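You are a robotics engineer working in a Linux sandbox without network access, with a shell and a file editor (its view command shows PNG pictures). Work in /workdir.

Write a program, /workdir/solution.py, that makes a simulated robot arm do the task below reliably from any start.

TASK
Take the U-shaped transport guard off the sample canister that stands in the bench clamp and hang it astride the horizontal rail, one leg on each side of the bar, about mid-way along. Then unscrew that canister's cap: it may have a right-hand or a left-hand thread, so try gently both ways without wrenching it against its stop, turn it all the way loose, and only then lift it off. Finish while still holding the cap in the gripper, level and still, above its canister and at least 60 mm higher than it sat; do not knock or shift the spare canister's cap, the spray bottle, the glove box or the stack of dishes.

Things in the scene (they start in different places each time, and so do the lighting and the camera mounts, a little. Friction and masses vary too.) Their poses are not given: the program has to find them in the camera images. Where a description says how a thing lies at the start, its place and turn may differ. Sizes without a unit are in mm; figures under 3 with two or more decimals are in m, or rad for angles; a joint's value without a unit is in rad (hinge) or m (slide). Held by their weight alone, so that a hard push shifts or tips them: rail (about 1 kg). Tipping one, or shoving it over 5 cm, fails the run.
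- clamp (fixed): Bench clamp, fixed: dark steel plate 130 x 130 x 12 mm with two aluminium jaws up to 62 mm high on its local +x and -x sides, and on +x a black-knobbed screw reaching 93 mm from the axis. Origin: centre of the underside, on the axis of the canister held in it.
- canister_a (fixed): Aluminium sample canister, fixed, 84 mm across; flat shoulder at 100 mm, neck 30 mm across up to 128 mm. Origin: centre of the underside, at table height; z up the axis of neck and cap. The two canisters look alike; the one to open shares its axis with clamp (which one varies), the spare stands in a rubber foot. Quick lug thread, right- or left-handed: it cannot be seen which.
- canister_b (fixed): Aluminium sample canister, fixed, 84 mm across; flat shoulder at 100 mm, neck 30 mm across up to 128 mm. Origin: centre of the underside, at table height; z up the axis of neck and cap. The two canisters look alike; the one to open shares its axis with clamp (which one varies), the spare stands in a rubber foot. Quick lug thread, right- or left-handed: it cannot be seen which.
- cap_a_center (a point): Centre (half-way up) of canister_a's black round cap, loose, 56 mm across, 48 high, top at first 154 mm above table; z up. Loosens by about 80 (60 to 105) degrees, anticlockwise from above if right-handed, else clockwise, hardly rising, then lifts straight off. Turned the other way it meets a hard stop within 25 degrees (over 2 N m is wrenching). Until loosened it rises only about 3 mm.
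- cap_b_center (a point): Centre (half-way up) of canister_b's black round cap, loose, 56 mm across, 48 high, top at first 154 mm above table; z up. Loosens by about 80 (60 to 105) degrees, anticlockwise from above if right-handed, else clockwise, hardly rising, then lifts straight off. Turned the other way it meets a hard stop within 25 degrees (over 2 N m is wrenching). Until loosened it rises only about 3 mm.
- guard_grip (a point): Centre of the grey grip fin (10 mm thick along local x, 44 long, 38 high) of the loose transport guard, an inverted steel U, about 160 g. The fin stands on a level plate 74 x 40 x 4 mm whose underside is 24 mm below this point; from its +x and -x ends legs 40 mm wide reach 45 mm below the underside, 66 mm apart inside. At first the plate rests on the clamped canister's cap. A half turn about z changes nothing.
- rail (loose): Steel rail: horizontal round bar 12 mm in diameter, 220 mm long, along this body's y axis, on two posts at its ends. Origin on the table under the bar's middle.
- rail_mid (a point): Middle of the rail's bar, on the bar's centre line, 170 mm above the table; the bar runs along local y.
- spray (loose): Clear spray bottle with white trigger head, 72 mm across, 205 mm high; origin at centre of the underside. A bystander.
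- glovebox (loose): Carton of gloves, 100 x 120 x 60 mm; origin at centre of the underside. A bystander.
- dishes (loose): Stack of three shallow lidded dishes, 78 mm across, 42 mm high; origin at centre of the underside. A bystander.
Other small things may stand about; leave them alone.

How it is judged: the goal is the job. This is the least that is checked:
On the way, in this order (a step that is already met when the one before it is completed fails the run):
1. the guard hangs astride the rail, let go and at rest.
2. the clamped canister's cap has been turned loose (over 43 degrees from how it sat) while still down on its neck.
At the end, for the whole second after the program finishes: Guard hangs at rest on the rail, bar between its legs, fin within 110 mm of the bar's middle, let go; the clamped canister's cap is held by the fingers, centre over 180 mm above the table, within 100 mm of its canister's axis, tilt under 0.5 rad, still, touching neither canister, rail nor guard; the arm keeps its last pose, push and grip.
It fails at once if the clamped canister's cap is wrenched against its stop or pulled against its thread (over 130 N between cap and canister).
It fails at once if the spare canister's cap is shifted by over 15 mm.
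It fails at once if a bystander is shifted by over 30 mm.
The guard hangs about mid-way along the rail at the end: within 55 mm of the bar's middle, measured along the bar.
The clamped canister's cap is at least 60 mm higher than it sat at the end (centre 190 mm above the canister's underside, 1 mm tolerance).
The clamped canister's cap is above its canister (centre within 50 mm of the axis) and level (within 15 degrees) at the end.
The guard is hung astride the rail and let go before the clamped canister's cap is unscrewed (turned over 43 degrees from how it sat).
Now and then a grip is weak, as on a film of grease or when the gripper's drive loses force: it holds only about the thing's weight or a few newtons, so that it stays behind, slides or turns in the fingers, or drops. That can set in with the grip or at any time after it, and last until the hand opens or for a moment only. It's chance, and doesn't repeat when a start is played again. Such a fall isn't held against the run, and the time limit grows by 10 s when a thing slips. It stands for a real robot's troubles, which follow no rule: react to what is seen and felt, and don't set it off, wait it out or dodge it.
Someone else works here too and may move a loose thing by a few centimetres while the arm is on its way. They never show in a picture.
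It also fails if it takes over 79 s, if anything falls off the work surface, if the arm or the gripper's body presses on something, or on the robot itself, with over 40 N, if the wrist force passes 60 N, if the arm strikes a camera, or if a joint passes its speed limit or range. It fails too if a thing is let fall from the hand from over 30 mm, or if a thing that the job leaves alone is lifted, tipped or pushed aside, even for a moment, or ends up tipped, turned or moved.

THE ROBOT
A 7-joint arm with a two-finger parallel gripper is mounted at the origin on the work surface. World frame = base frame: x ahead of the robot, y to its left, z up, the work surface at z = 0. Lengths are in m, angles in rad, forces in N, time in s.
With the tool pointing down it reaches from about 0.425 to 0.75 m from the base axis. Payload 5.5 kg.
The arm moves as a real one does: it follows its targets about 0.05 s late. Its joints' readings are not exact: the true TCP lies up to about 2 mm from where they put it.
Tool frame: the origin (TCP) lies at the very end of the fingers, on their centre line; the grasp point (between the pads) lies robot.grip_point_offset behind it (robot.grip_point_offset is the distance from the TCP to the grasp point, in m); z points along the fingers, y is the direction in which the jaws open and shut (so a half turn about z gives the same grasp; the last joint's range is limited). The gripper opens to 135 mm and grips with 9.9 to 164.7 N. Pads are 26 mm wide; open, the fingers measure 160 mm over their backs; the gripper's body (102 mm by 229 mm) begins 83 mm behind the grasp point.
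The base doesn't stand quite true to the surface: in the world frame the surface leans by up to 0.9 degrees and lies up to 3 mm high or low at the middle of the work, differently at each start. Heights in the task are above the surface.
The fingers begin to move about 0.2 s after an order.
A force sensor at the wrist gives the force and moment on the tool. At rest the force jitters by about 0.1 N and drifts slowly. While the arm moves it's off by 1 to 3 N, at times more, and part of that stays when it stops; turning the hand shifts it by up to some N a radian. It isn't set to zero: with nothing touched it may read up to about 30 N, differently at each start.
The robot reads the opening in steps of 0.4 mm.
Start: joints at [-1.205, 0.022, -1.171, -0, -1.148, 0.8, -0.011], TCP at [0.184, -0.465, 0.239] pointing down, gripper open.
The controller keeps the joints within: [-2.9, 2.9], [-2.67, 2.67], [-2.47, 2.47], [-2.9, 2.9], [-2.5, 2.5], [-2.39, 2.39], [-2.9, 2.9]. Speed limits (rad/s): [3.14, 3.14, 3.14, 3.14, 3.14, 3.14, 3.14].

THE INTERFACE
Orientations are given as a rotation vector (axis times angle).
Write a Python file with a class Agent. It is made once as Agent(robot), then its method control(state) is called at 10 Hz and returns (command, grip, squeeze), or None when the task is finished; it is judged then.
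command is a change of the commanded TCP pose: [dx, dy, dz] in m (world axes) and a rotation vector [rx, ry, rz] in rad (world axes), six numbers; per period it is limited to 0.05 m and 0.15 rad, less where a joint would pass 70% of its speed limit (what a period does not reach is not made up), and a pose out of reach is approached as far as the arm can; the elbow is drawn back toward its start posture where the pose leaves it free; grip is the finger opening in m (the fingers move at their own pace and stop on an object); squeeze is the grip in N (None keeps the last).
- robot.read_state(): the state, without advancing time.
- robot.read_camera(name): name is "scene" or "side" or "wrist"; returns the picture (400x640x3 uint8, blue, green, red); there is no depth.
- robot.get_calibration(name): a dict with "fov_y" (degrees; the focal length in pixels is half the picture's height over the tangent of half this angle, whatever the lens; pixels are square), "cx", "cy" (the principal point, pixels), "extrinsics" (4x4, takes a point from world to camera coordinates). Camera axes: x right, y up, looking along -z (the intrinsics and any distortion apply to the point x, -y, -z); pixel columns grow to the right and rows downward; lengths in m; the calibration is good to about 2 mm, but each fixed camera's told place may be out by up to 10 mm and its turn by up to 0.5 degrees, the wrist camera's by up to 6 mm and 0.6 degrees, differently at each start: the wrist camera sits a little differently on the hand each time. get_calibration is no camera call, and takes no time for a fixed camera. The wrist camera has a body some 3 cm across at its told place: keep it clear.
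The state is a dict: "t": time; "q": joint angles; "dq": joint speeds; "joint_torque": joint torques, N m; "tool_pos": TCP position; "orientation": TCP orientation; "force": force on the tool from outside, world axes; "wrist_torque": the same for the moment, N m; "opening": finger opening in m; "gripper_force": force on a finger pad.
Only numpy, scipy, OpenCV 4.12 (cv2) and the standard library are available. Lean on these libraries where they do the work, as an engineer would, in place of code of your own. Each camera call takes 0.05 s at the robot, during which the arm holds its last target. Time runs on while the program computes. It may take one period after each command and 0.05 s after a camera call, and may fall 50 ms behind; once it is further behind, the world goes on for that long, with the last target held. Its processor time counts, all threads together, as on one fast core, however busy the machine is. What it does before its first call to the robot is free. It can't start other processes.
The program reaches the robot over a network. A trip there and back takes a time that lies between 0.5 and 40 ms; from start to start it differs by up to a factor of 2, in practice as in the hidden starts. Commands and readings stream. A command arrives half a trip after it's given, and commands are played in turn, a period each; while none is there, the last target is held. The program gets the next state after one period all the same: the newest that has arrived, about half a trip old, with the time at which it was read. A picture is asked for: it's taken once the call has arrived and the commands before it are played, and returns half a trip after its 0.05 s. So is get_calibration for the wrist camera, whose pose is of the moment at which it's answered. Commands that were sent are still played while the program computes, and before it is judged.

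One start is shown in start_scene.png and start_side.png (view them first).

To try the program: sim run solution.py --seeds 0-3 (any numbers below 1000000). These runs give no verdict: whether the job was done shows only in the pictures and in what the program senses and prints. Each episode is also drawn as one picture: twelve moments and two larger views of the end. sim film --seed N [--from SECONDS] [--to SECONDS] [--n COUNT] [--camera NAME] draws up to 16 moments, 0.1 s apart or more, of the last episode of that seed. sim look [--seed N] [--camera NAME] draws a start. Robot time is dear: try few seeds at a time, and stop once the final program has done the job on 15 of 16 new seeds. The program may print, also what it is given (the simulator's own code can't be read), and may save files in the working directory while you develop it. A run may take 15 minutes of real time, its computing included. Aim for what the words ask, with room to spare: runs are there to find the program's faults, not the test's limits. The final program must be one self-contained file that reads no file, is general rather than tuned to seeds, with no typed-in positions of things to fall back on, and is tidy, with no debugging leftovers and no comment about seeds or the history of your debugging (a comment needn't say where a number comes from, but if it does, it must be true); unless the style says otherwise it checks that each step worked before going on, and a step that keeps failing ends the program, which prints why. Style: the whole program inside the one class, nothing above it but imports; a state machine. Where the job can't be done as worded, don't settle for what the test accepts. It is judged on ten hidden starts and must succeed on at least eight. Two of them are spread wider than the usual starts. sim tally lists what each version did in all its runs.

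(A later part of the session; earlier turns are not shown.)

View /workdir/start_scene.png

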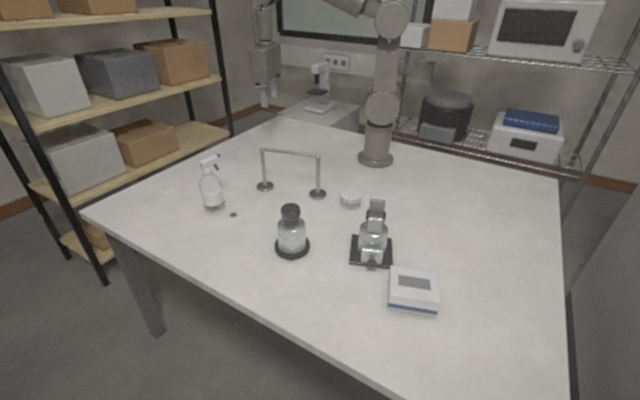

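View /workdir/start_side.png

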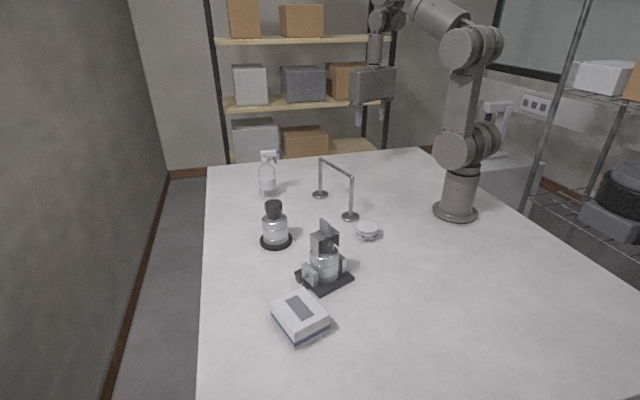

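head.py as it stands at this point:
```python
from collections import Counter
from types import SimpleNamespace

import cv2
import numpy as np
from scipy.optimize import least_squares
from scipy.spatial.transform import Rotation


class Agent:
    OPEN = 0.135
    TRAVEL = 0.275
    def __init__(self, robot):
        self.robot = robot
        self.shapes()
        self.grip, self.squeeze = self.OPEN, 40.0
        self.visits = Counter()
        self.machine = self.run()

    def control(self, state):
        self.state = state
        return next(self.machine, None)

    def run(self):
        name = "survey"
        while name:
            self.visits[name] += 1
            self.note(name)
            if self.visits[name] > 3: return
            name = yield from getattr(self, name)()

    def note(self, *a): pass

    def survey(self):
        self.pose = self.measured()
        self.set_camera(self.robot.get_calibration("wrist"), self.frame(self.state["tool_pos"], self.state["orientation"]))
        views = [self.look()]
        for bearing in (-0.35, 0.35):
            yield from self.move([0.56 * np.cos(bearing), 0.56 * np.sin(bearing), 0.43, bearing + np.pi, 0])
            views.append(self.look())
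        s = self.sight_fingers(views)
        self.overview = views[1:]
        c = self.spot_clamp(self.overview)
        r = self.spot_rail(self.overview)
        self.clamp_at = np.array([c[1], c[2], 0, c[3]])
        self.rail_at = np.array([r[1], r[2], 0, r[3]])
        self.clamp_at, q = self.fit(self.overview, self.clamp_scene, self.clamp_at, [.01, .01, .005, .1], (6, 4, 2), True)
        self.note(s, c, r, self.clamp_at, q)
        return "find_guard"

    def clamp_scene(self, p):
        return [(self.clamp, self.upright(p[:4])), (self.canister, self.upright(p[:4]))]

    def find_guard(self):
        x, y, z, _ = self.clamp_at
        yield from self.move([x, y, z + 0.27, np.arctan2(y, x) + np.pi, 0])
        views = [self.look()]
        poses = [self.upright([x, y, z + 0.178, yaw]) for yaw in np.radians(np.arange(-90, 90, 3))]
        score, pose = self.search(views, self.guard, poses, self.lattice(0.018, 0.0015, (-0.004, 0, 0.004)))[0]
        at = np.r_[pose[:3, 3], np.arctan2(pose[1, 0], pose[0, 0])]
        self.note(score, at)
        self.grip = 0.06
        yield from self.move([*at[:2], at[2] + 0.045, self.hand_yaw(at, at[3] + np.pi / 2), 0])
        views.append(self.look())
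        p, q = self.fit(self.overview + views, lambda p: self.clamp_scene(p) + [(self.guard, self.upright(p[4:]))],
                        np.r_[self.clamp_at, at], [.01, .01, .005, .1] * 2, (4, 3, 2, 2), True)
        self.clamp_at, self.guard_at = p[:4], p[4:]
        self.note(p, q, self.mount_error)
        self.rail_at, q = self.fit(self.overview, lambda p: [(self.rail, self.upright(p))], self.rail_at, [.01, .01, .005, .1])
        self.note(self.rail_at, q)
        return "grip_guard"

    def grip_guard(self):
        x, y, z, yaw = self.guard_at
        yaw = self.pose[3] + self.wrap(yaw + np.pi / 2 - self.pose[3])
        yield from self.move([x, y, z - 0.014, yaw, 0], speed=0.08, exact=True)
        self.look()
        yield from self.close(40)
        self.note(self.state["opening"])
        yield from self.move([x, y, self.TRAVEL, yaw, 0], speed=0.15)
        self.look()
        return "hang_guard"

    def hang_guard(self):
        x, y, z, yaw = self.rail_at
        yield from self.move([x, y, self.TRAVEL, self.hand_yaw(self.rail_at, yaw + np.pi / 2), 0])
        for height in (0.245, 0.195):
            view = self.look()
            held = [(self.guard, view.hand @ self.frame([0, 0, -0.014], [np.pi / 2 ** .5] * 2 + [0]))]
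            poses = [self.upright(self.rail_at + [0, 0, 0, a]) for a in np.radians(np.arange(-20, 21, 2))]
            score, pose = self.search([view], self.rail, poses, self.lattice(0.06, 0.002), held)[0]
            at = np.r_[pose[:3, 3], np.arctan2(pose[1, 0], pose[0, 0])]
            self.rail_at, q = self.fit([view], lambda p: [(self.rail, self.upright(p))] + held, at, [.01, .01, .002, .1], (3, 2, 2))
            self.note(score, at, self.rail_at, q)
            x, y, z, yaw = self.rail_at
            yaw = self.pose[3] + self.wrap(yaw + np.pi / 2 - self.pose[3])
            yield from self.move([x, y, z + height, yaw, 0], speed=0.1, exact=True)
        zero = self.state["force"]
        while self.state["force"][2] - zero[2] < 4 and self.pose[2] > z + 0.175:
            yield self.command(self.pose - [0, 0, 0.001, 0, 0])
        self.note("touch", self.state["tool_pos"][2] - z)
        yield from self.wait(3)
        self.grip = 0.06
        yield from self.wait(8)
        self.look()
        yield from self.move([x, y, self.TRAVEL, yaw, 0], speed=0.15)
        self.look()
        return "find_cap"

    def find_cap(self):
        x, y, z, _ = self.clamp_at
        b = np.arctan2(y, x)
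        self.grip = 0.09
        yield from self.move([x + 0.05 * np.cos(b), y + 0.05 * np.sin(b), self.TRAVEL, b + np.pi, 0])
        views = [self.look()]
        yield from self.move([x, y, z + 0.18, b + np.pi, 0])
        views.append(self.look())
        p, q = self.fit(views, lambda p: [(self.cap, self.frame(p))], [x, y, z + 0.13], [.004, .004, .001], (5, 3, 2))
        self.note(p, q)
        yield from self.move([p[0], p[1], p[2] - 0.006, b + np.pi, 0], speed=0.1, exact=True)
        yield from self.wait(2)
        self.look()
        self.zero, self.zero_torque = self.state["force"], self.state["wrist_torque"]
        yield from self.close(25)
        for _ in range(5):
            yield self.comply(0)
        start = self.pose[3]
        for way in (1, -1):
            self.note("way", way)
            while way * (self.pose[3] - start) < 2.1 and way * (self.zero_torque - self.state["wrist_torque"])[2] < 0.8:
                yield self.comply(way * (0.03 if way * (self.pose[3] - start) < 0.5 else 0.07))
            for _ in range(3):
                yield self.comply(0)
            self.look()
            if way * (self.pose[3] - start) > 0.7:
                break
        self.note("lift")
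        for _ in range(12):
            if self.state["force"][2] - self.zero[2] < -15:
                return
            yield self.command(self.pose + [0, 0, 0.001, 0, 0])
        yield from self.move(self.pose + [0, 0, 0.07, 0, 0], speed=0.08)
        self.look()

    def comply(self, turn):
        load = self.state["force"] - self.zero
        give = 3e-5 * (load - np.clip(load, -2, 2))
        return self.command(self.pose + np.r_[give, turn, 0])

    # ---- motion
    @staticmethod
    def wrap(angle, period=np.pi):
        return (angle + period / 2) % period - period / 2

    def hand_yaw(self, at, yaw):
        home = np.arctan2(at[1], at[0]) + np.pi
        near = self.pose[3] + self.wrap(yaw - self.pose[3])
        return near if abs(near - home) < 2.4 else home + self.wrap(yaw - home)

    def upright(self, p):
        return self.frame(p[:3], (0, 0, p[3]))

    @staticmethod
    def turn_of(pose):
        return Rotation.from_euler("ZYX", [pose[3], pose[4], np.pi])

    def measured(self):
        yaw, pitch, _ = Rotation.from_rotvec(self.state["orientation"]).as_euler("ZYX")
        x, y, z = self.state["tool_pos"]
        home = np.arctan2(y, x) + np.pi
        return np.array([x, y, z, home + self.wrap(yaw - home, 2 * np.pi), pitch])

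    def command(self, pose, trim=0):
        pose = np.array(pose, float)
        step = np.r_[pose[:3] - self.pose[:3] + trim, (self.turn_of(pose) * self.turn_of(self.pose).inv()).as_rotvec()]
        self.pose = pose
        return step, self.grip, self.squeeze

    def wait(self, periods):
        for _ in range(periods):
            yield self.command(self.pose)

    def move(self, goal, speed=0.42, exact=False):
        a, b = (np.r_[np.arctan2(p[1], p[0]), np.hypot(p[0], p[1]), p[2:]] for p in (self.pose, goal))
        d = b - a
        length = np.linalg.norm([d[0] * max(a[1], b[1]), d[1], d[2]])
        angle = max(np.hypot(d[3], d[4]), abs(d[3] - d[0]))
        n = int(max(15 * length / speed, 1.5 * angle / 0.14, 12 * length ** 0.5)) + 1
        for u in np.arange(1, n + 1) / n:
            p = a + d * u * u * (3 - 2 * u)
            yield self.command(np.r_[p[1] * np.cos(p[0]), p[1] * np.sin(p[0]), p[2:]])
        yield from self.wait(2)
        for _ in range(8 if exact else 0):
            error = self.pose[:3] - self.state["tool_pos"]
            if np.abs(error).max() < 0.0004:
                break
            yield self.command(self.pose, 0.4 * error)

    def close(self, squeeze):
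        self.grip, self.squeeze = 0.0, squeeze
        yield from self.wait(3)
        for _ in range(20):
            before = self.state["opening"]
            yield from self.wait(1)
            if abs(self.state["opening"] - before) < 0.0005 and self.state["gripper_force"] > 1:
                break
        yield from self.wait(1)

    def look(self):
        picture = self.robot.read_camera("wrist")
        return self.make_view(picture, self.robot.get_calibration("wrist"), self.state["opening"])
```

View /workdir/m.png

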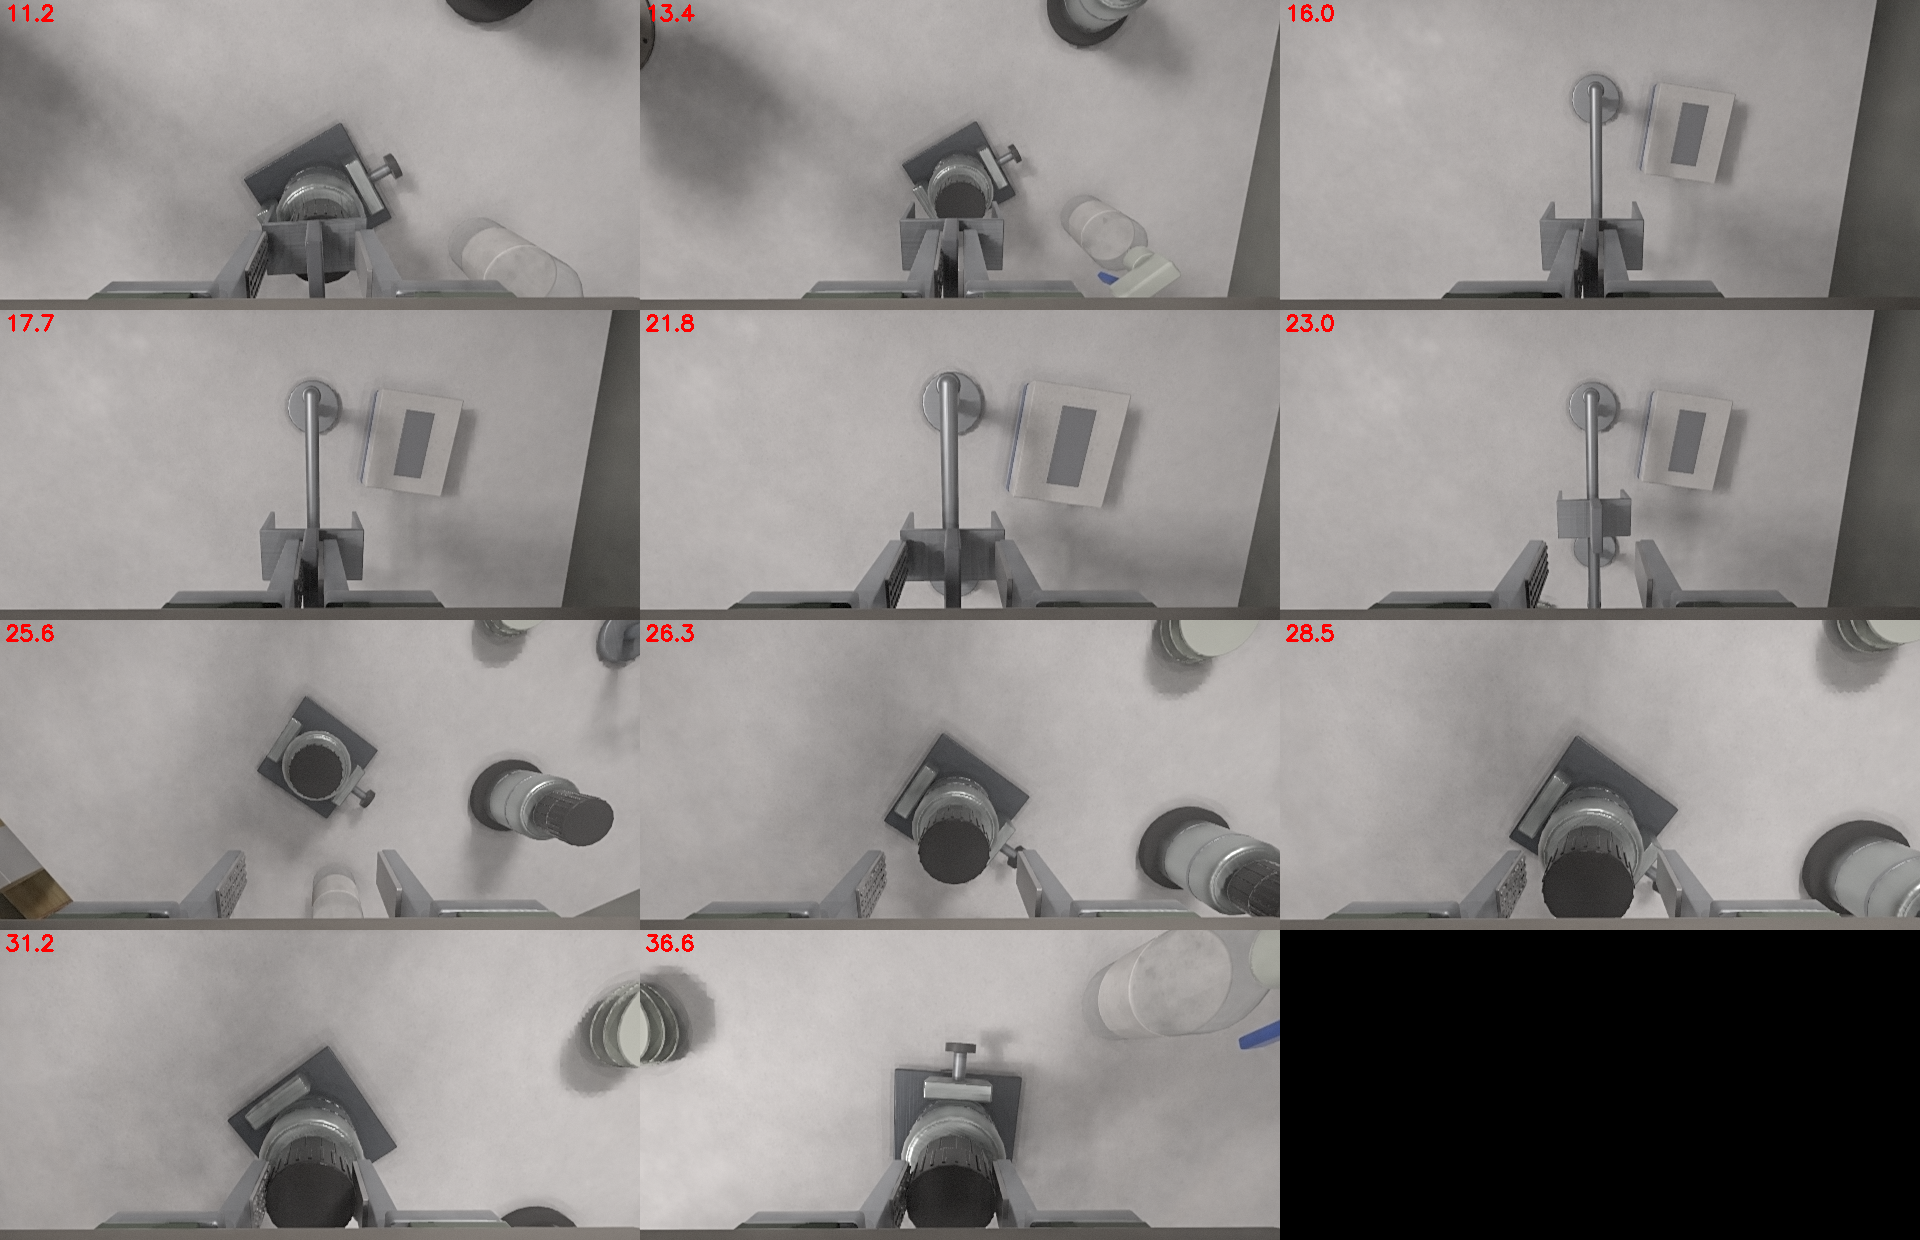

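```bash
cd /workdir; python3 - <<'E'
s=open('head.py').read()
a=s.index("    def find_guard");b=s.index("    # ---- motion")
s=s[:a]+'''    def find_guard(self):
        x, y, z, _ = self.clamp_at
        self.grip = 0.06
        yield from self.move([x, y, z + 0.26, np.arctan2(y, x) + np.pi, 0])
        views = []
        for step in range(2):
            views.append(self.look())
            self.clamp_at, _ = self.fit(self.overview + views, self.clamp_scene, self.clamp_at, self.FREE, (5, 3, 2), True)
            poses = [self.upright([*self.clamp_at[:2], self.clamp_at[2] + 0.178, yaw]) for yaw in np.radians(np.arange(-90, 90, 3))]
            score, pose = self.search(views, self.guard, poses, self.lattice(0.021, 0.0015))[0]
            at = self.flat(pose)
            self.note(score, at)
            if score < 0.27:
                return "seek_guard"
            if step == 0:
                yield from self.move([*at[:2], at[2] + 0.045, self.hand_yaw(at, at[3] + np.pi / 2), 0])
        p, q = self.fit(self.overview + views, lambda p: self.clamp_scene(p) + [(self.guard, self.upright(p[4:]))],
                        np.r_[self.clamp_at, at], self.FREE * 2, (3, 2, 2), True)
        self.clamp_at, self.guard_at = p[:4], p[4:]
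        self.note(p, q, self.mount_error)
        self.rail_at, q = self.fit(self.overview, lambda p: [(self.rail, self.upright(p))], self.rail_at, self.FREE)
        self.note(self.rail_at, q)
        return "grip_guard"

    FREE = [.01, .01, .005, .1]
    @staticmethod
    def flat(pose):
        return np.r_[pose[:3, 3], np.arctan2(pose[1, 0], pose[0, 0])]

    def track(self, view, solid, at, reach, others=()):
        poses = [self.upright(at + [0, 0, 0, a]) for a in np.radians(np.arange(-15, 16, 3))]
        score, pose = self.search([view], solid, poses, self.lattice(reach, 0.002), others)[0]
        at, _ = self.fit([view], lambda p: [(solid, self.upright(p)), *others], self.flat(pose), [.01, .01, .001, .1], (3, 2, 2))
        return score, at

    def grip_guard(self):
        x, y, z, yaw = self.guard_at
        yaw = self.hand_yaw(self.guard_at, yaw + np.pi / 2)
        clear = yield from self.move([x, y, z - 0.013, yaw, 0], 0.08, self.pushed(10))
        score, at = self.track(self.look(), self.guard, self.guard_at, 0.02)
        self.note(clear, score, at - self.guard_at)
        if not clear or score < 0.27 or np.linalg.norm((at - self.guard_at)[:2]) > 0.004:
            yield from self.rise()
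            return "find_guard"
        yield from self.close(60)
        self.note(self.state["opening"], self.state["gripper_force"])
        if abs(self.state["opening"] - 0.010) < 0.003:
            if (yield from self.move([x, y, self.TRAVEL, yaw, 0], 0.15, self.emptied)):
                return "carry_guard"
        self.grip = 0.06
        yield from self.wait(5)
        yield from self.rise()
        return "find_guard"

    def emptied(self):
        return self.state["opening"] < 0.005

    def pushed(self, limit):
        zero = self.state["force"]
        return lambda: np.linalg.norm(self.state["force"] - zero) > limit

    def rise(self):
        yield from self.move([*self.pose[:2], max(self.pose[2], self.TRAVEL), *self.pose[3:]], 0.2)

    def carry_guard(self):
        x, y, z, yaw = self.rail_at
        held = yield from self.move([x, y, z + 0.26, self.hand_yaw(self.rail_at, yaw + np.pi / 2), 0], 0.35, self.emptied)
        return "hang_guard" if held else "seek_guard"

    def guard_in_hand(self, view):
        def place(p):
            return view.hand @ self.frame([p[0], 0, p[1]], [0, p[2], 0]) @ self.frame([0, 0, 0], [np.pi / 2 ** .5] * 2 + [0])
        x, z = np.meshgrid(np.arange(-0.016, 0.017, 0.001), np.arange(-0.022, 0.02, 0.002))
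        shifts = np.c_[x.ravel(), 0 * x.ravel(), z.ravel()] @ view.hand[:3, :3].T
        score, pose = self.search([view], self.guard, [place([0, 0, a]) for a in np.radians(np.arange(-48, 49, 6))], shifts)[0]
        local = np.linalg.inv(view.hand) @ pose
        p, _ = self.fit([view], lambda p: [(self.guard, place(p))], [local[0, 3], local[2, 3], np.arctan2(-local[2, 1], local[0, 1])], [.003, .003, .1], (2, 2))
        self.note("inhand", score, p)
        return p, place(p)

    def hang_guard(self):
        touching = False
        for attempt in range(8):
            if self.emptied():
                return "seek_guard"
            view = self.look()
            held, pose = self.guard_in_hand(view)
            score, self.rail_at = self.track(view, self.rail, self.rail_at, 0.06, [(self.guard, pose)])
            across, along, above = self.apply(np.linalg.inv(self.upright(self.rail_at)), self.apply(pose, np.array([0, 0, -0.024])))
            self.note(score, self.rail_at, np.array([across, along, above]))
            if touching and abs(across) < 0.002 and abs(along) < 0.02:
                return "release_guard"
            if touching:
                yield from self.move(self.pose + [0, 0, 0.012, 0, 0], 0.1)
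            x, y, z, yaw = self.rail_at
            yaw = self.hand_yaw(self.rail_at, yaw + np.pi / 2)
            if abs(across) > 0.004:
                touching = False
                yield from self.move([x, y, self.pose[2], yaw, 0], 0.1)
                continue
            yield from self.move([x, y, z + 0.194, yaw, 0], 0.1, self.pushed(6))
            felt = self.pushed(3.5)
            while not felt() and self.pose[2] > z + 0.172:
                yield self.command(self.pose - [0, 0, 0.001, 0, 0])
            touching = felt()
            self.note("touch", touching, self.state["tool_pos"][2] - z)

    def release_guard(self):
        self.squeeze = 10
        for self.grip in self.state["opening"] + np.r_[np.arange(1, 9) * 0.001, 0.012, 0.02, 0.05]:
            yield self.command(self.pose)
        yield from self.wait(3)
        yield from self.move(self.pose + [0, 0, 0.06, 0, 0], 0.15)
        self.look()
        yield from self.wait(2)
        self.look()
        return "find_cap"

    def seek_guard(self):
        self.grip = self.OPEN
        for bearing in (-0.35, 0.35):
            yield from self.move([0.56 * np.cos(bearing), 0.56 * np.sin(bearing), 0.43, bearing + np.pi, 0])
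            self.look()

    def find_cap(self):
        x, y, z, _ = self.clamp_at
        b = np.arctan2(y, x)
        self.grip = 0.09
        yield from self.rise()
        yield from self.move([x + 0.05 * np.cos(b), y + 0.05 * np.sin(b), self.TRAVEL, b + np.pi, 0])
        views = [self.look()]
        yield from self.move([x, y, z + 0.18, b + np.pi, 0])
        views.append(self.look())
        p, q = self.fit(views, lambda p: [(self.cap, self.frame(p))], [x, y, z + 0.13], [.004, .004, .001], (5, 3, 2))
        self.note(p, q)
        self.cap_at = p
        self.way, self.swept = 1, 0.0
        return "grip_cap"

    def grip_cap(self):
        p = self.cap_at
        yield from self.move([p[0], p[1], p[2] - 0.008, np.arctan2(p[1], p[0]) + np.pi, 0], 0.08, self.pushed(10))
        yield from self.wait(1)
        self.zero, self.zero_torque = self.state["force"], self.state["wrist_torque"]
        yield from self.close(20)
        self.note(self.state["opening"], self.state["gripper_force"])
        return "turn_cap"

    def turn_cap(self):
        home = np.arctan2(self.pose[1], self.pose[0]) + np.pi
        while self.way * (self.zero_torque - self.state["wrist_torque"])[2] < 0.35:
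            if self.way * (self.pose[3] - home) > 2.75:
                return "free_cap"
            step = 0.06 if 0.5 < self.swept < 1.8 else 0.022
            self.swept += step
            yield self.comply(self.way * step)
        self.note("stop", self.way, np.degrees(self.swept))
        for _ in range(4):
            yield self.comply(-self.way * 0.035)
        if self.swept > 1.0:
            return "lift_cap"
        self.way, self.swept = -self.way, 0.1
        return "turn_cap"

    def free_cap(self):
        self.grip = 0.09
        yield from self.wait(5)
        return "grip_cap"

    def lift_cap(self):
        self.squeeze = 40
        yield self.comply(0)
        start = self.pose[2]
        while self.pose[2] < start + 0.026:
            if self.zero[2] - self.state["force"][2] > 12:
                self.note("held down", self.pose[2] - start)
                yield from self.move([*self.pose[:2], start, *self.pose[3:]])
                self.way, self.swept = -self.way, 0.1
                return "free_cap"
            yield self.comply(0, 0.001 if self.pose[2] < start + 0.007 else 0.003)
        self.look()
        yield from self.move([*self.cap_at[:2], start + 0.075, *self.pose[3:]], 0.1)
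        self.look()
        self.note(self.state["opening"], self.state["force"] - self.zero)

    def comply(self, turn, rise=0.0):
        load = self.state["force"] - self.zero
        give = 4e-5 * (load - np.clip(load, -3, 3))
        return self.command(self.pose + np.r_[give[:2], rise or give[2], turn, 0])

'''+s[b:]
s=s.replace("def move(self, goal, speed=0.42, exact=False):","def move(self, goal, speed=0.42, alarm=bool):")
a=s.index("        for u in np.arange(1, n + 1)");b=s.index("    def close")
s=s[:a]+'''        for u in np.minimum(np.arange(1, n + 3) / n, 1):
            p = a + d * u * u * (3 - 2 * u)
            yield self.command(np.r_[p[1] * np.cos(p[0]), p[1] * np.sin(p[0]), p[2:]])
            if alarm():
                return False
        return True

'''+s[b:]
s=s.replace("self.visits[name] > 3","self.visits[name] > 5")
open('head.py','w').write(s)
E
(cat head.py; sed -n '/^class Vis/,$p' vis.py | tail -n +2; cat tail.py) > dev.py; sim run dev.py --seeds 1-8
```

```text
seed 1: ran (39.15 s, 1.59 s of it while the program computed)
  peaks (forces smoothed over 0.04 s; joint_speed as a share of its limit): {'wrist_N': 14.04, 'joint_speed': 0.44}
  printed:
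    tag 10778
    0.0 survey
    4.0 0.7858 [ 0.3293  0.485  -0.26    0.4363] [ 0.9584  0.548   0.295  -0.0524] [ 0.486  -0.261   0.0008  0.4498] 0.5617
    4.0 find_guard
    6.9 0.3239 [ 0.4754 -0.254   0.1801  0.    ]
    8.6 0.3683 [ 0.4835 -0.2538  0.1796  0.    ]
    8.6 [ 0.4851 -0.2598  0.0006  0.4509  0.4829 -0.2548  0.1785  0.0043] 0.4894 [ 0.5018 -1.1669 -0.0685 -0.0656  0.7838  1.1965]
    8.6 [ 0.5463  0.2986  0.0023 -0.0467] 0.401
    8.6 grip_guard
    10.5 True 0.6139 [ 0.0005 -0.0004 -0.0002 -0.012 ]
    11.3 0.0098 59.9506
    12.7 carry_guard
    15.6 hang_guard
    15.6 inhand 0.7285 [-0.0003 -0.0124 -0.0062]
    15.6 0.7011 [ 0.5478  0.2994  0.0023 -0.0522] [-0.0013 -0.0016  0.249 ]
    18.1 touch True 0.1833
    18.1 inhand 0.7115 [ 0.0006 -0.0132 -0.019 ]
    18.1 0.7206 [ 0.5475  0.2981  0.0023 -0.0529] [0.0004 0.0011 0.1725]
    18.1 release_guard
    20.9 find_cap
    24.7 [ 0.4848 -0.2596  0.1304] 0.3493
    24.7 grip_cap
    26.9 0.0554 19.9894
    26.9 turn_cap
    28.2 stop 1 16.3866
    28.6 turn_cap
    34.8 stop -1 131.7803
    35.2 lift_cap
    37.8 0.0554 [-1.753  -0.2911 -1.1241]
seed 2: ran (38.89 s, 1.79 s of it while the program computed)
  peaks (forces smoothed over 0.04 s; joint_speed as a share of its limit): {'wrist_N': 11.29, 'joint_speed': 0.43}; upsets: ['rail was moved 19 mm at 14.6 s']
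  printed:
    tag 03103
    0.0 survey
    4.0 0.9122 [0.3353 0.473  0.274  1.1345] [ 1.2968  0.491  -0.062  -0.2618] [0.4753 0.2763 0.0015 1.1649] 0.6189
    4.0 find_guard
    5.8 0.3917 [0.4712 0.2711 0.1802 0.0524]
    7.5 0.509 [0.4707 0.2691 0.1786 0.0524]
    7.5 [ 0.4754  0.275  -0.0008  1.1663  0.4713  0.2701  0.1774  0.0448] 0.5765 [-0.1858 -1.6866 -0.5255 -0.5687 -1.418  -0.1269]
    7.5 [ 0.492  -0.0624  0.0019 -0.2661] 0.5439
    7.5 grip_guard
    9.3 True 0.6035 [-0.0003  0.0003 -0.0001  0.0049]
    10.2 0.0098 59.9262
    11.6 carry_guard
    13.4 hang_guard
    13.4 inhand 0.7003 [ 0.0012 -0.0174 -0.0103]
    13.4 0.8011 [ 0.4913 -0.067   0.0019 -0.2651] [-0.0004  0.0031  0.254 ]
    16.2 touch True 0.1812
    16.2 inhand 0.7033 [ 0.0006 -0.0165 -0.007 ]
    16.2 0.7885 [ 0.5079 -0.0746  0.0018 -0.2669] [-0.0177  0.0024  0.1737]
    17.3 inhand 0.7088 [ 0.0013 -0.0175 -0.0105]
    17.3 0.842 [ 0.5079 -0.0753  0.0018 -0.2649] [-0.0003 -0.0006  0.1863]
    19.0 touch True 0.1813
    19.0 inhand 0.7233 [ 0.0002 -0.0164  0.0004]
    19.0 0.7969 [ 0.5094 -0.0699  0.0017 -0.2636] [ 0.0001 -0.0068  0.1737]
    19.0 release_guard
    21.8 find_cap
    24.8 [0.4737 0.2737 0.129 ] 0.4229
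    24.8 grip_cap
    27.0 0.0554 19.9991
    27.0 turn_cap
    27.9 stop 1 11.3446
    28.3 turn_cap
    34.5 stop -1 131.7803
    34.9 lift_cap
    37.5 0.0554 [ 0.0486  0.0189 -0.6745]
seed 3: ran (38.04 s, 1.68 s of it while the program computed)
  peaks (forces smoothed over 0.04 s; joint_speed as a share of its limit): {'wrist_N': 15.34, 'joint_speed': 0.47}; upsets: ['rail was moved 25 mm at 13.4 s']
  printed:
    tag 36785
    0.0 survey
    4.0 0.9132 [0.3965 0.455  0.181  1.2217] [ 1.1436  0.593  -0.248  -0.1047] [ 0.4546  0.1842 -0.0025  1.2188] 0.638
    4.0 find_guard
    5.8 0.3811 [0.4466 0.183  0.1741 0.1047]
    7.6 0.4825 [0.4485 0.1817 0.1734 0.1047]
    7.6 [ 0.4546  0.1845 -0.0047  1.2199  0.4491  0.1814  0.1728  0.0913] 0.5537 [-0.3337 -0.6096  0.5294 -0.0143  0.0906  0.9079]
    7.6 [ 0.5937 -0.2486 -0.003  -0.1314] 0.4925
    7.6 grip_guard
    9.5 True 0.578 [-0.0003 -0.0002 -0.     -0.0034]
    10.4 0.0098 60.0186
    11.8 carry_guard
    14.3 hang_guard
    14.3 inhand 0.67 [ 0.0006 -0.0143 -0.002 ]
    14.3 0.6548 [ 0.5803 -0.2293 -0.003  -0.1317] [ 0.0161 -0.0183  0.2509]
    15.1 inhand 0.6777 [ 0.0029 -0.0167 -0.0885]
    15.1 0.8082 [ 0.5803 -0.2282 -0.003  -0.1327] [ 0.0002 -0.0023  0.2532]
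    17.5 touch True 0.1856
    17.5 inhand 0.6377 [ 0.0016 -0.0166 -0.0131]
    17.5 0.7834 [ 0.5799 -0.2281 -0.003  -0.13  ] [ 0.0007 -0.0015  0.1782]
    17.5 release_guard
    20.2 find_cap
    23.8 [0.4511 0.1839 0.1252] 0.4586
    23.8 grip_cap
    26.0 0.0554 20.0001
    26.0 turn_cap
    27.2 stop 1 15.1261
    27.6 turn_cap
    33.7 stop -1 130.5198
    34.1 lift_cap
    36.6 0.0554 [ 0.343  -0.4592 -0.6393]
seed 4: ran (35.46 s, 1.54 s of it while the program computed)
  peaks (forces smoothed over 0.04 s; joint_speed as a share of its limit): {'wrist_N': 13.79, 'joint_speed': 0.43}
  printed:
    tag 92915
    0.0 survey
    4.0 0.7381 [0.3987 0.524  0.166  1.1345] [ 1.1768  0.509  -0.209  -0.2094] [0.5254 0.1662 0.0011 1.1562] 0.5685
    4.0 find_guard
    5.7 0.3157 [ 0.5154  0.1636  0.1796 -0.2618]
    7.3 0.3867 [ 0.5225  0.1618  0.1797 -0.2618]
    7.3 [ 0.5244  0.1646  0.0015  1.1545  0.523   0.1619  0.1799 -0.2528] 0.5038 [-0.1985  0.05   -1.1547 -0.0577 -0.4159  1.4657]
    7.3 [ 0.5065 -0.2131  0.0023 -0.1935] 0.433
    7.3 grip_guard
    9.1 True 0.5286 [ 0.0005  0.0003 -0.      0.0012]
    9.9 0.0098 59.9837
    11.2 carry_guard
    13.1 hang_guard
    13.1 inhand 0.7757 [ 0.0049 -0.0138 -0.2959]
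    13.1 0.7022 [ 0.5053 -0.2138  0.0023 -0.1919] [0.0008 0.0026 0.2522]
    15.4 touch True 0.1868
    15.4 inhand 0.7718 [-0.0006 -0.0141 -0.0076]
    15.4 0.7389 [ 0.5059 -0.2101  0.0023 -0.1944] [ 0.0002 -0.0031  0.1769]
    15.4 release_guard
    18.1 find_cap
    21.6 [0.5242 0.1653 0.1311] 0.39
    21.6 grip_cap
    23.8 0.0554 19.9998
    23.8 turn_cap
    24.5 stop 1 8.8236
    24.9 turn_cap
    31.1 stop -1 131.7803
    31.5 lift_cap
    34.1 0.0554 [-0.5554  0.4002 -0.4293]
seed 5: ran (43.43 s, 1.72 s of it while the program computed)
  peaks (forces smoothed over 0.04 s; joint_speed as a share of its limit): {'wrist_N': 30.71, 'joint_speed': 0.42}
  printed:
    tag 16583
    0.0 survey
    4.0 0.7833 [ 0.3756  0.548  -0.242   1.3963] [ 0.8196  0.512   0.334  -0.2618] [ 0.5489 -0.2432 -0.0019  1.3609] 0.6165
    4.0 find_guard
    7.0 0.4274 [ 0.5461 -0.2482  0.1752 -0.8378]
    8.7 0.4122 [ 0.5479 -0.2502  0.1739 -0.8378]
    8.7 [ 0.5481 -0.2426 -0.0045  1.3582  0.5481 -0.2504  0.1732 -0.8163] 0.5345 [-0.6622  0.5398 -0.3763 -0.5647 -0.1602  0.1608]
    8.7 [ 0.5153  0.3349  0.0001 -0.2641] 0.4903
    8.7 grip_guard
    10.6 True 0.4686 [-0.     -0.0005 -0.0001 -0.0006]
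    11.5 0.0098 60.0008
    12.9 carry_guard
    15.8 hang_guard
    15.8 inhand 0.7308 [-0.0006 -0.0121 -0.003 ]
    15.8 0.8318 [ 0.515   0.3333  0.0001 -0.2632] [-0.0005  0.0023  0.2487]
    17.9 touch True 0.1889
    17.9 inhand 0.7466 [-0.0006 -0.0121 -0.0019]
    17.9 0.7457 [ 0.5159  0.3351  0.0001 -0.2737] [ 0.0003 -0.0018  0.1769]
    17.9 release_guard
    20.6 find_cap
    24.6 [ 0.5481 -0.2444  0.1249] 0.3157
    24.6 grip_cap
    26.8 0.0554 19.9644
    26.8 turn_cap
    29.9 stop 1 56.4936
    30.2 turn_cap
    33.1 stop -1 64.0567
    33.5 lift_cap
    34.0 held down 0.004
    34.4 free_cap
    34.9 grip_cap
    36.0 0.0554 19.9952
    36.0 turn_cap
    39.0 stop 1 70.9322
    39.5 lift_cap
    42.0 0.0554 [-0.1445 -0.2916 -0.3605]
seed 6: ran (31.8 s, 1.67 s of it while the program computed)
  peaks (forces smoothed over 0.04 s; joint_speed as a share of its limit): {'wrist_N': 14.5, 'joint_speed': 0.47}
  printed:
    tag 39115
    0.0 survey
    4.0 0.8765 [0.4535 0.431  0.124  1.4835] [ 0.9671  0.464  -0.242  -0.1047] [0.4311 0.1254 0.0015 1.4469] 0.6419
    4.0 find_guard
    5.9 0.4251 [ 0.4286  0.1245  0.1793 -0.3665]
    7.4 0.4756 [ 0.4295  0.1245  0.1794 -0.3665]
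    7.4 [ 0.4297  0.1245  0.0014  1.4466  0.4295  0.1238  0.1799 -0.3514] 0.5385 [-0.6975 -0.8337  0.9335  0.1123 -0.1091  1.2182]
    7.4 [ 0.4626 -0.2421  0.0026 -0.1066] 0.4447
    7.4 grip_guard
    9.2 True 0.5691 [ 0.0003  0.0002 -0.0001  0.0058]
    10.0 0.0098 59.7423
    11.3 carry_guard
    13.3 hang_guard
    13.3 inhand 0.6844 [ 0.0004 -0.0135 -0.0018]
    13.3 0.7571 [ 0.463  -0.242   0.0026 -0.103 ] [-0.0008 -0.0007  0.2499]
    15.7 touch True 0.1853
    15.7 inhand 0.7102 [ 0.0004 -0.0135 -0.0025]
    15.7 0.7373 [ 0.4628 -0.2415  0.0026 -0.1015] [ 0.0006 -0.0009  0.1748]
    15.7 release_guard
    18.5 find_cap
    22.1 [0.4305 0.1245 0.1311] 0.3975
    22.1 grip_cap
    24.2 0.0554 19.9991
    24.2 turn_cap
    27.4 stop 1 59.9314
    27.8 lift_cap
    30.4 0.0004 [ 0.0528 -0.3082 -0.4802]
seed 7: ran (37.54 s, 1.57 s of it while the program computed)
  peaks (forces smoothed over 0.04 s; joint_speed as a share of its limit): {'wrist_N': 11.6, 'joint_speed': 0.44}
  printed:
    tag 21798
    0.0 survey
    4.0 0.9388 [ 0.3334  0.515  -0.26    1.309 ] [0.9102 0.491  0.358  0.2094] [ 0.5156 -0.2669 -0.0018  1.3034] 0.6644
    4.0 find_guard
    7.0 0.4792 [ 0.5128 -0.2682  0.1757 -0.576 ]
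    9.0 0.4758 [ 0.5124 -0.2691  0.1761 -0.576 ]
    9.0 [ 0.5139 -0.2674 -0.0022  1.2991  0.5129 -0.2692  0.1757 -0.5843] 0.5482 [ 0.2092 -0.5869  0.2011  0.3873 -0.4806  1.5759]
    9.0 [0.4909 0.3555 0.0049 0.1973] 0.4867
    9.0 grip_guard
    10.8 True 0.5916 [-0.0003 -0.0009 -0.0001 -0.0005]
    11.7 0.0098 59.9465
    13.1 carry_guard
    16.2 hang_guard
    16.2 inhand 0.7509 [ 0.0002 -0.009  -0.0219]
    16.2 0.6976 [0.4913 0.3541 0.0049 0.1937] [-0.0002  0.0017  0.2455]
    18.4 touch True 0.1875
    18.4 inhand 0.7513 [ 0.0002 -0.009  -0.0225]
    18.4 0.6901 [0.4911 0.355  0.0049 0.1961] [ 0.0001 -0.0006  0.1724]
    18.4 release_guard
    21.0 find_cap
    24.9 [ 0.5111 -0.2682  0.1274] 0.3581
    24.9 grip_cap
    27.1 0.0558 19.989
    27.1 turn_cap
    33.2 stop 1 124.7902
    33.6 lift_cap
    36.1 0.0554 [-0.1851 -0.588  -1.0009]
seed 8: ran (38.45 s, 1.77 s of it while the program computed)
  peaks (forces smoothed over 0.04 s; joint_speed as a share of its limit): {'wrist_N': 24.03, 'joint_speed': 0.44}; upsets: ['rail was moved 16 mm at 16.4 s']
  printed:
    tag 02155
    0.0 survey
    4.0 0.8495 [0.3929 0.509  0.298  0.2618] [ 0.9141  0.581  -0.302  -0.0524] [0.5082 0.2993 0.0009 0.2912] 0.6415
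    4.0 find_guard
    5.9 0.3773 [ 0.5074  0.2984  0.1785 -0.0524]
    7.5 0.3781 [ 0.5091  0.2978  0.1776 -0.0524]
    7.5 [ 0.5079  0.2976 -0.0015  0.2901  0.5088  0.2975  0.1764 -0.0459] 0.5632 [ 0.4867 -1.0049  0.1677 -0.1569 -1.3299 -0.3607]
    7.5 [ 0.5811 -0.3063 -0.0012 -0.0625] 0.39
    7.5 grip_guard
    9.3 True 0.6218 [-0.     -0.     -0.0001 -0.0058]
    10.2 0.0098 59.9814
    11.6 carry_guard
    14.7 hang_guard
    14.7 inhand 0.7448 [-0.0005 -0.0145  0.0013]
    14.7 0.7608 [ 0.5797 -0.3103 -0.0012 -0.075 ] [0.0014 0.0042 0.2512]
    17.0 touch True 0.187
    17.0 inhand 0.6867 [-0.0006 -0.0144  0.0003]
    17.0 0.6227 [ 0.588  -0.2974 -0.0013 -0.0663] [-0.0071 -0.013   0.1775]
    18.1 inhand 0.7368 [-0.     -0.0135 -0.0129]
    18.1 0.777 [ 0.5884 -0.2973 -0.0014 -0.0712] [-0.0011 -0.0009  0.1872]
    19.4 touch True 0.1871
    19.4 inhand 0.7074 [-0.     -0.0136 -0.0152]
    19.4 0.7853 [ 0.5884 -0.2969 -0.0015 -0.0731] [ 0.0003 -0.0009  0.1768]
    19.4 release_guard
    22.1 find_cap
    26.0 [0.5073 0.2978 0.1281] 0.377
    26.0 grip_cap
    28.2 0.0554 19.9979
    28.2 turn_cap
    34.1 stop 1 122.2692
    34.5 lift_cap
    37.1 0.0554 [-0.7259  0.684  -0.1005]
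seed 1 drawn, picture: /workdir/pics/film_24_1.png
seed 2 drawn, picture: /workdir/pics/film_24_2.png
seed 3 drawn, picture: /workdir/pics/film_24_3.png
seed 4 drawn, picture: /workdir/pics/film_24_4.png
seed 5 drawn, picture: /workdir/pics/film_24_5.png
seed 6 drawn, picture: /workdir/pics/film_24_6.png
seed 7 drawn, picture: /workdir/pics/film_24_7.png
seed 8 drawn, picture: /workdir/pics/film_24_8.png
8 run
```

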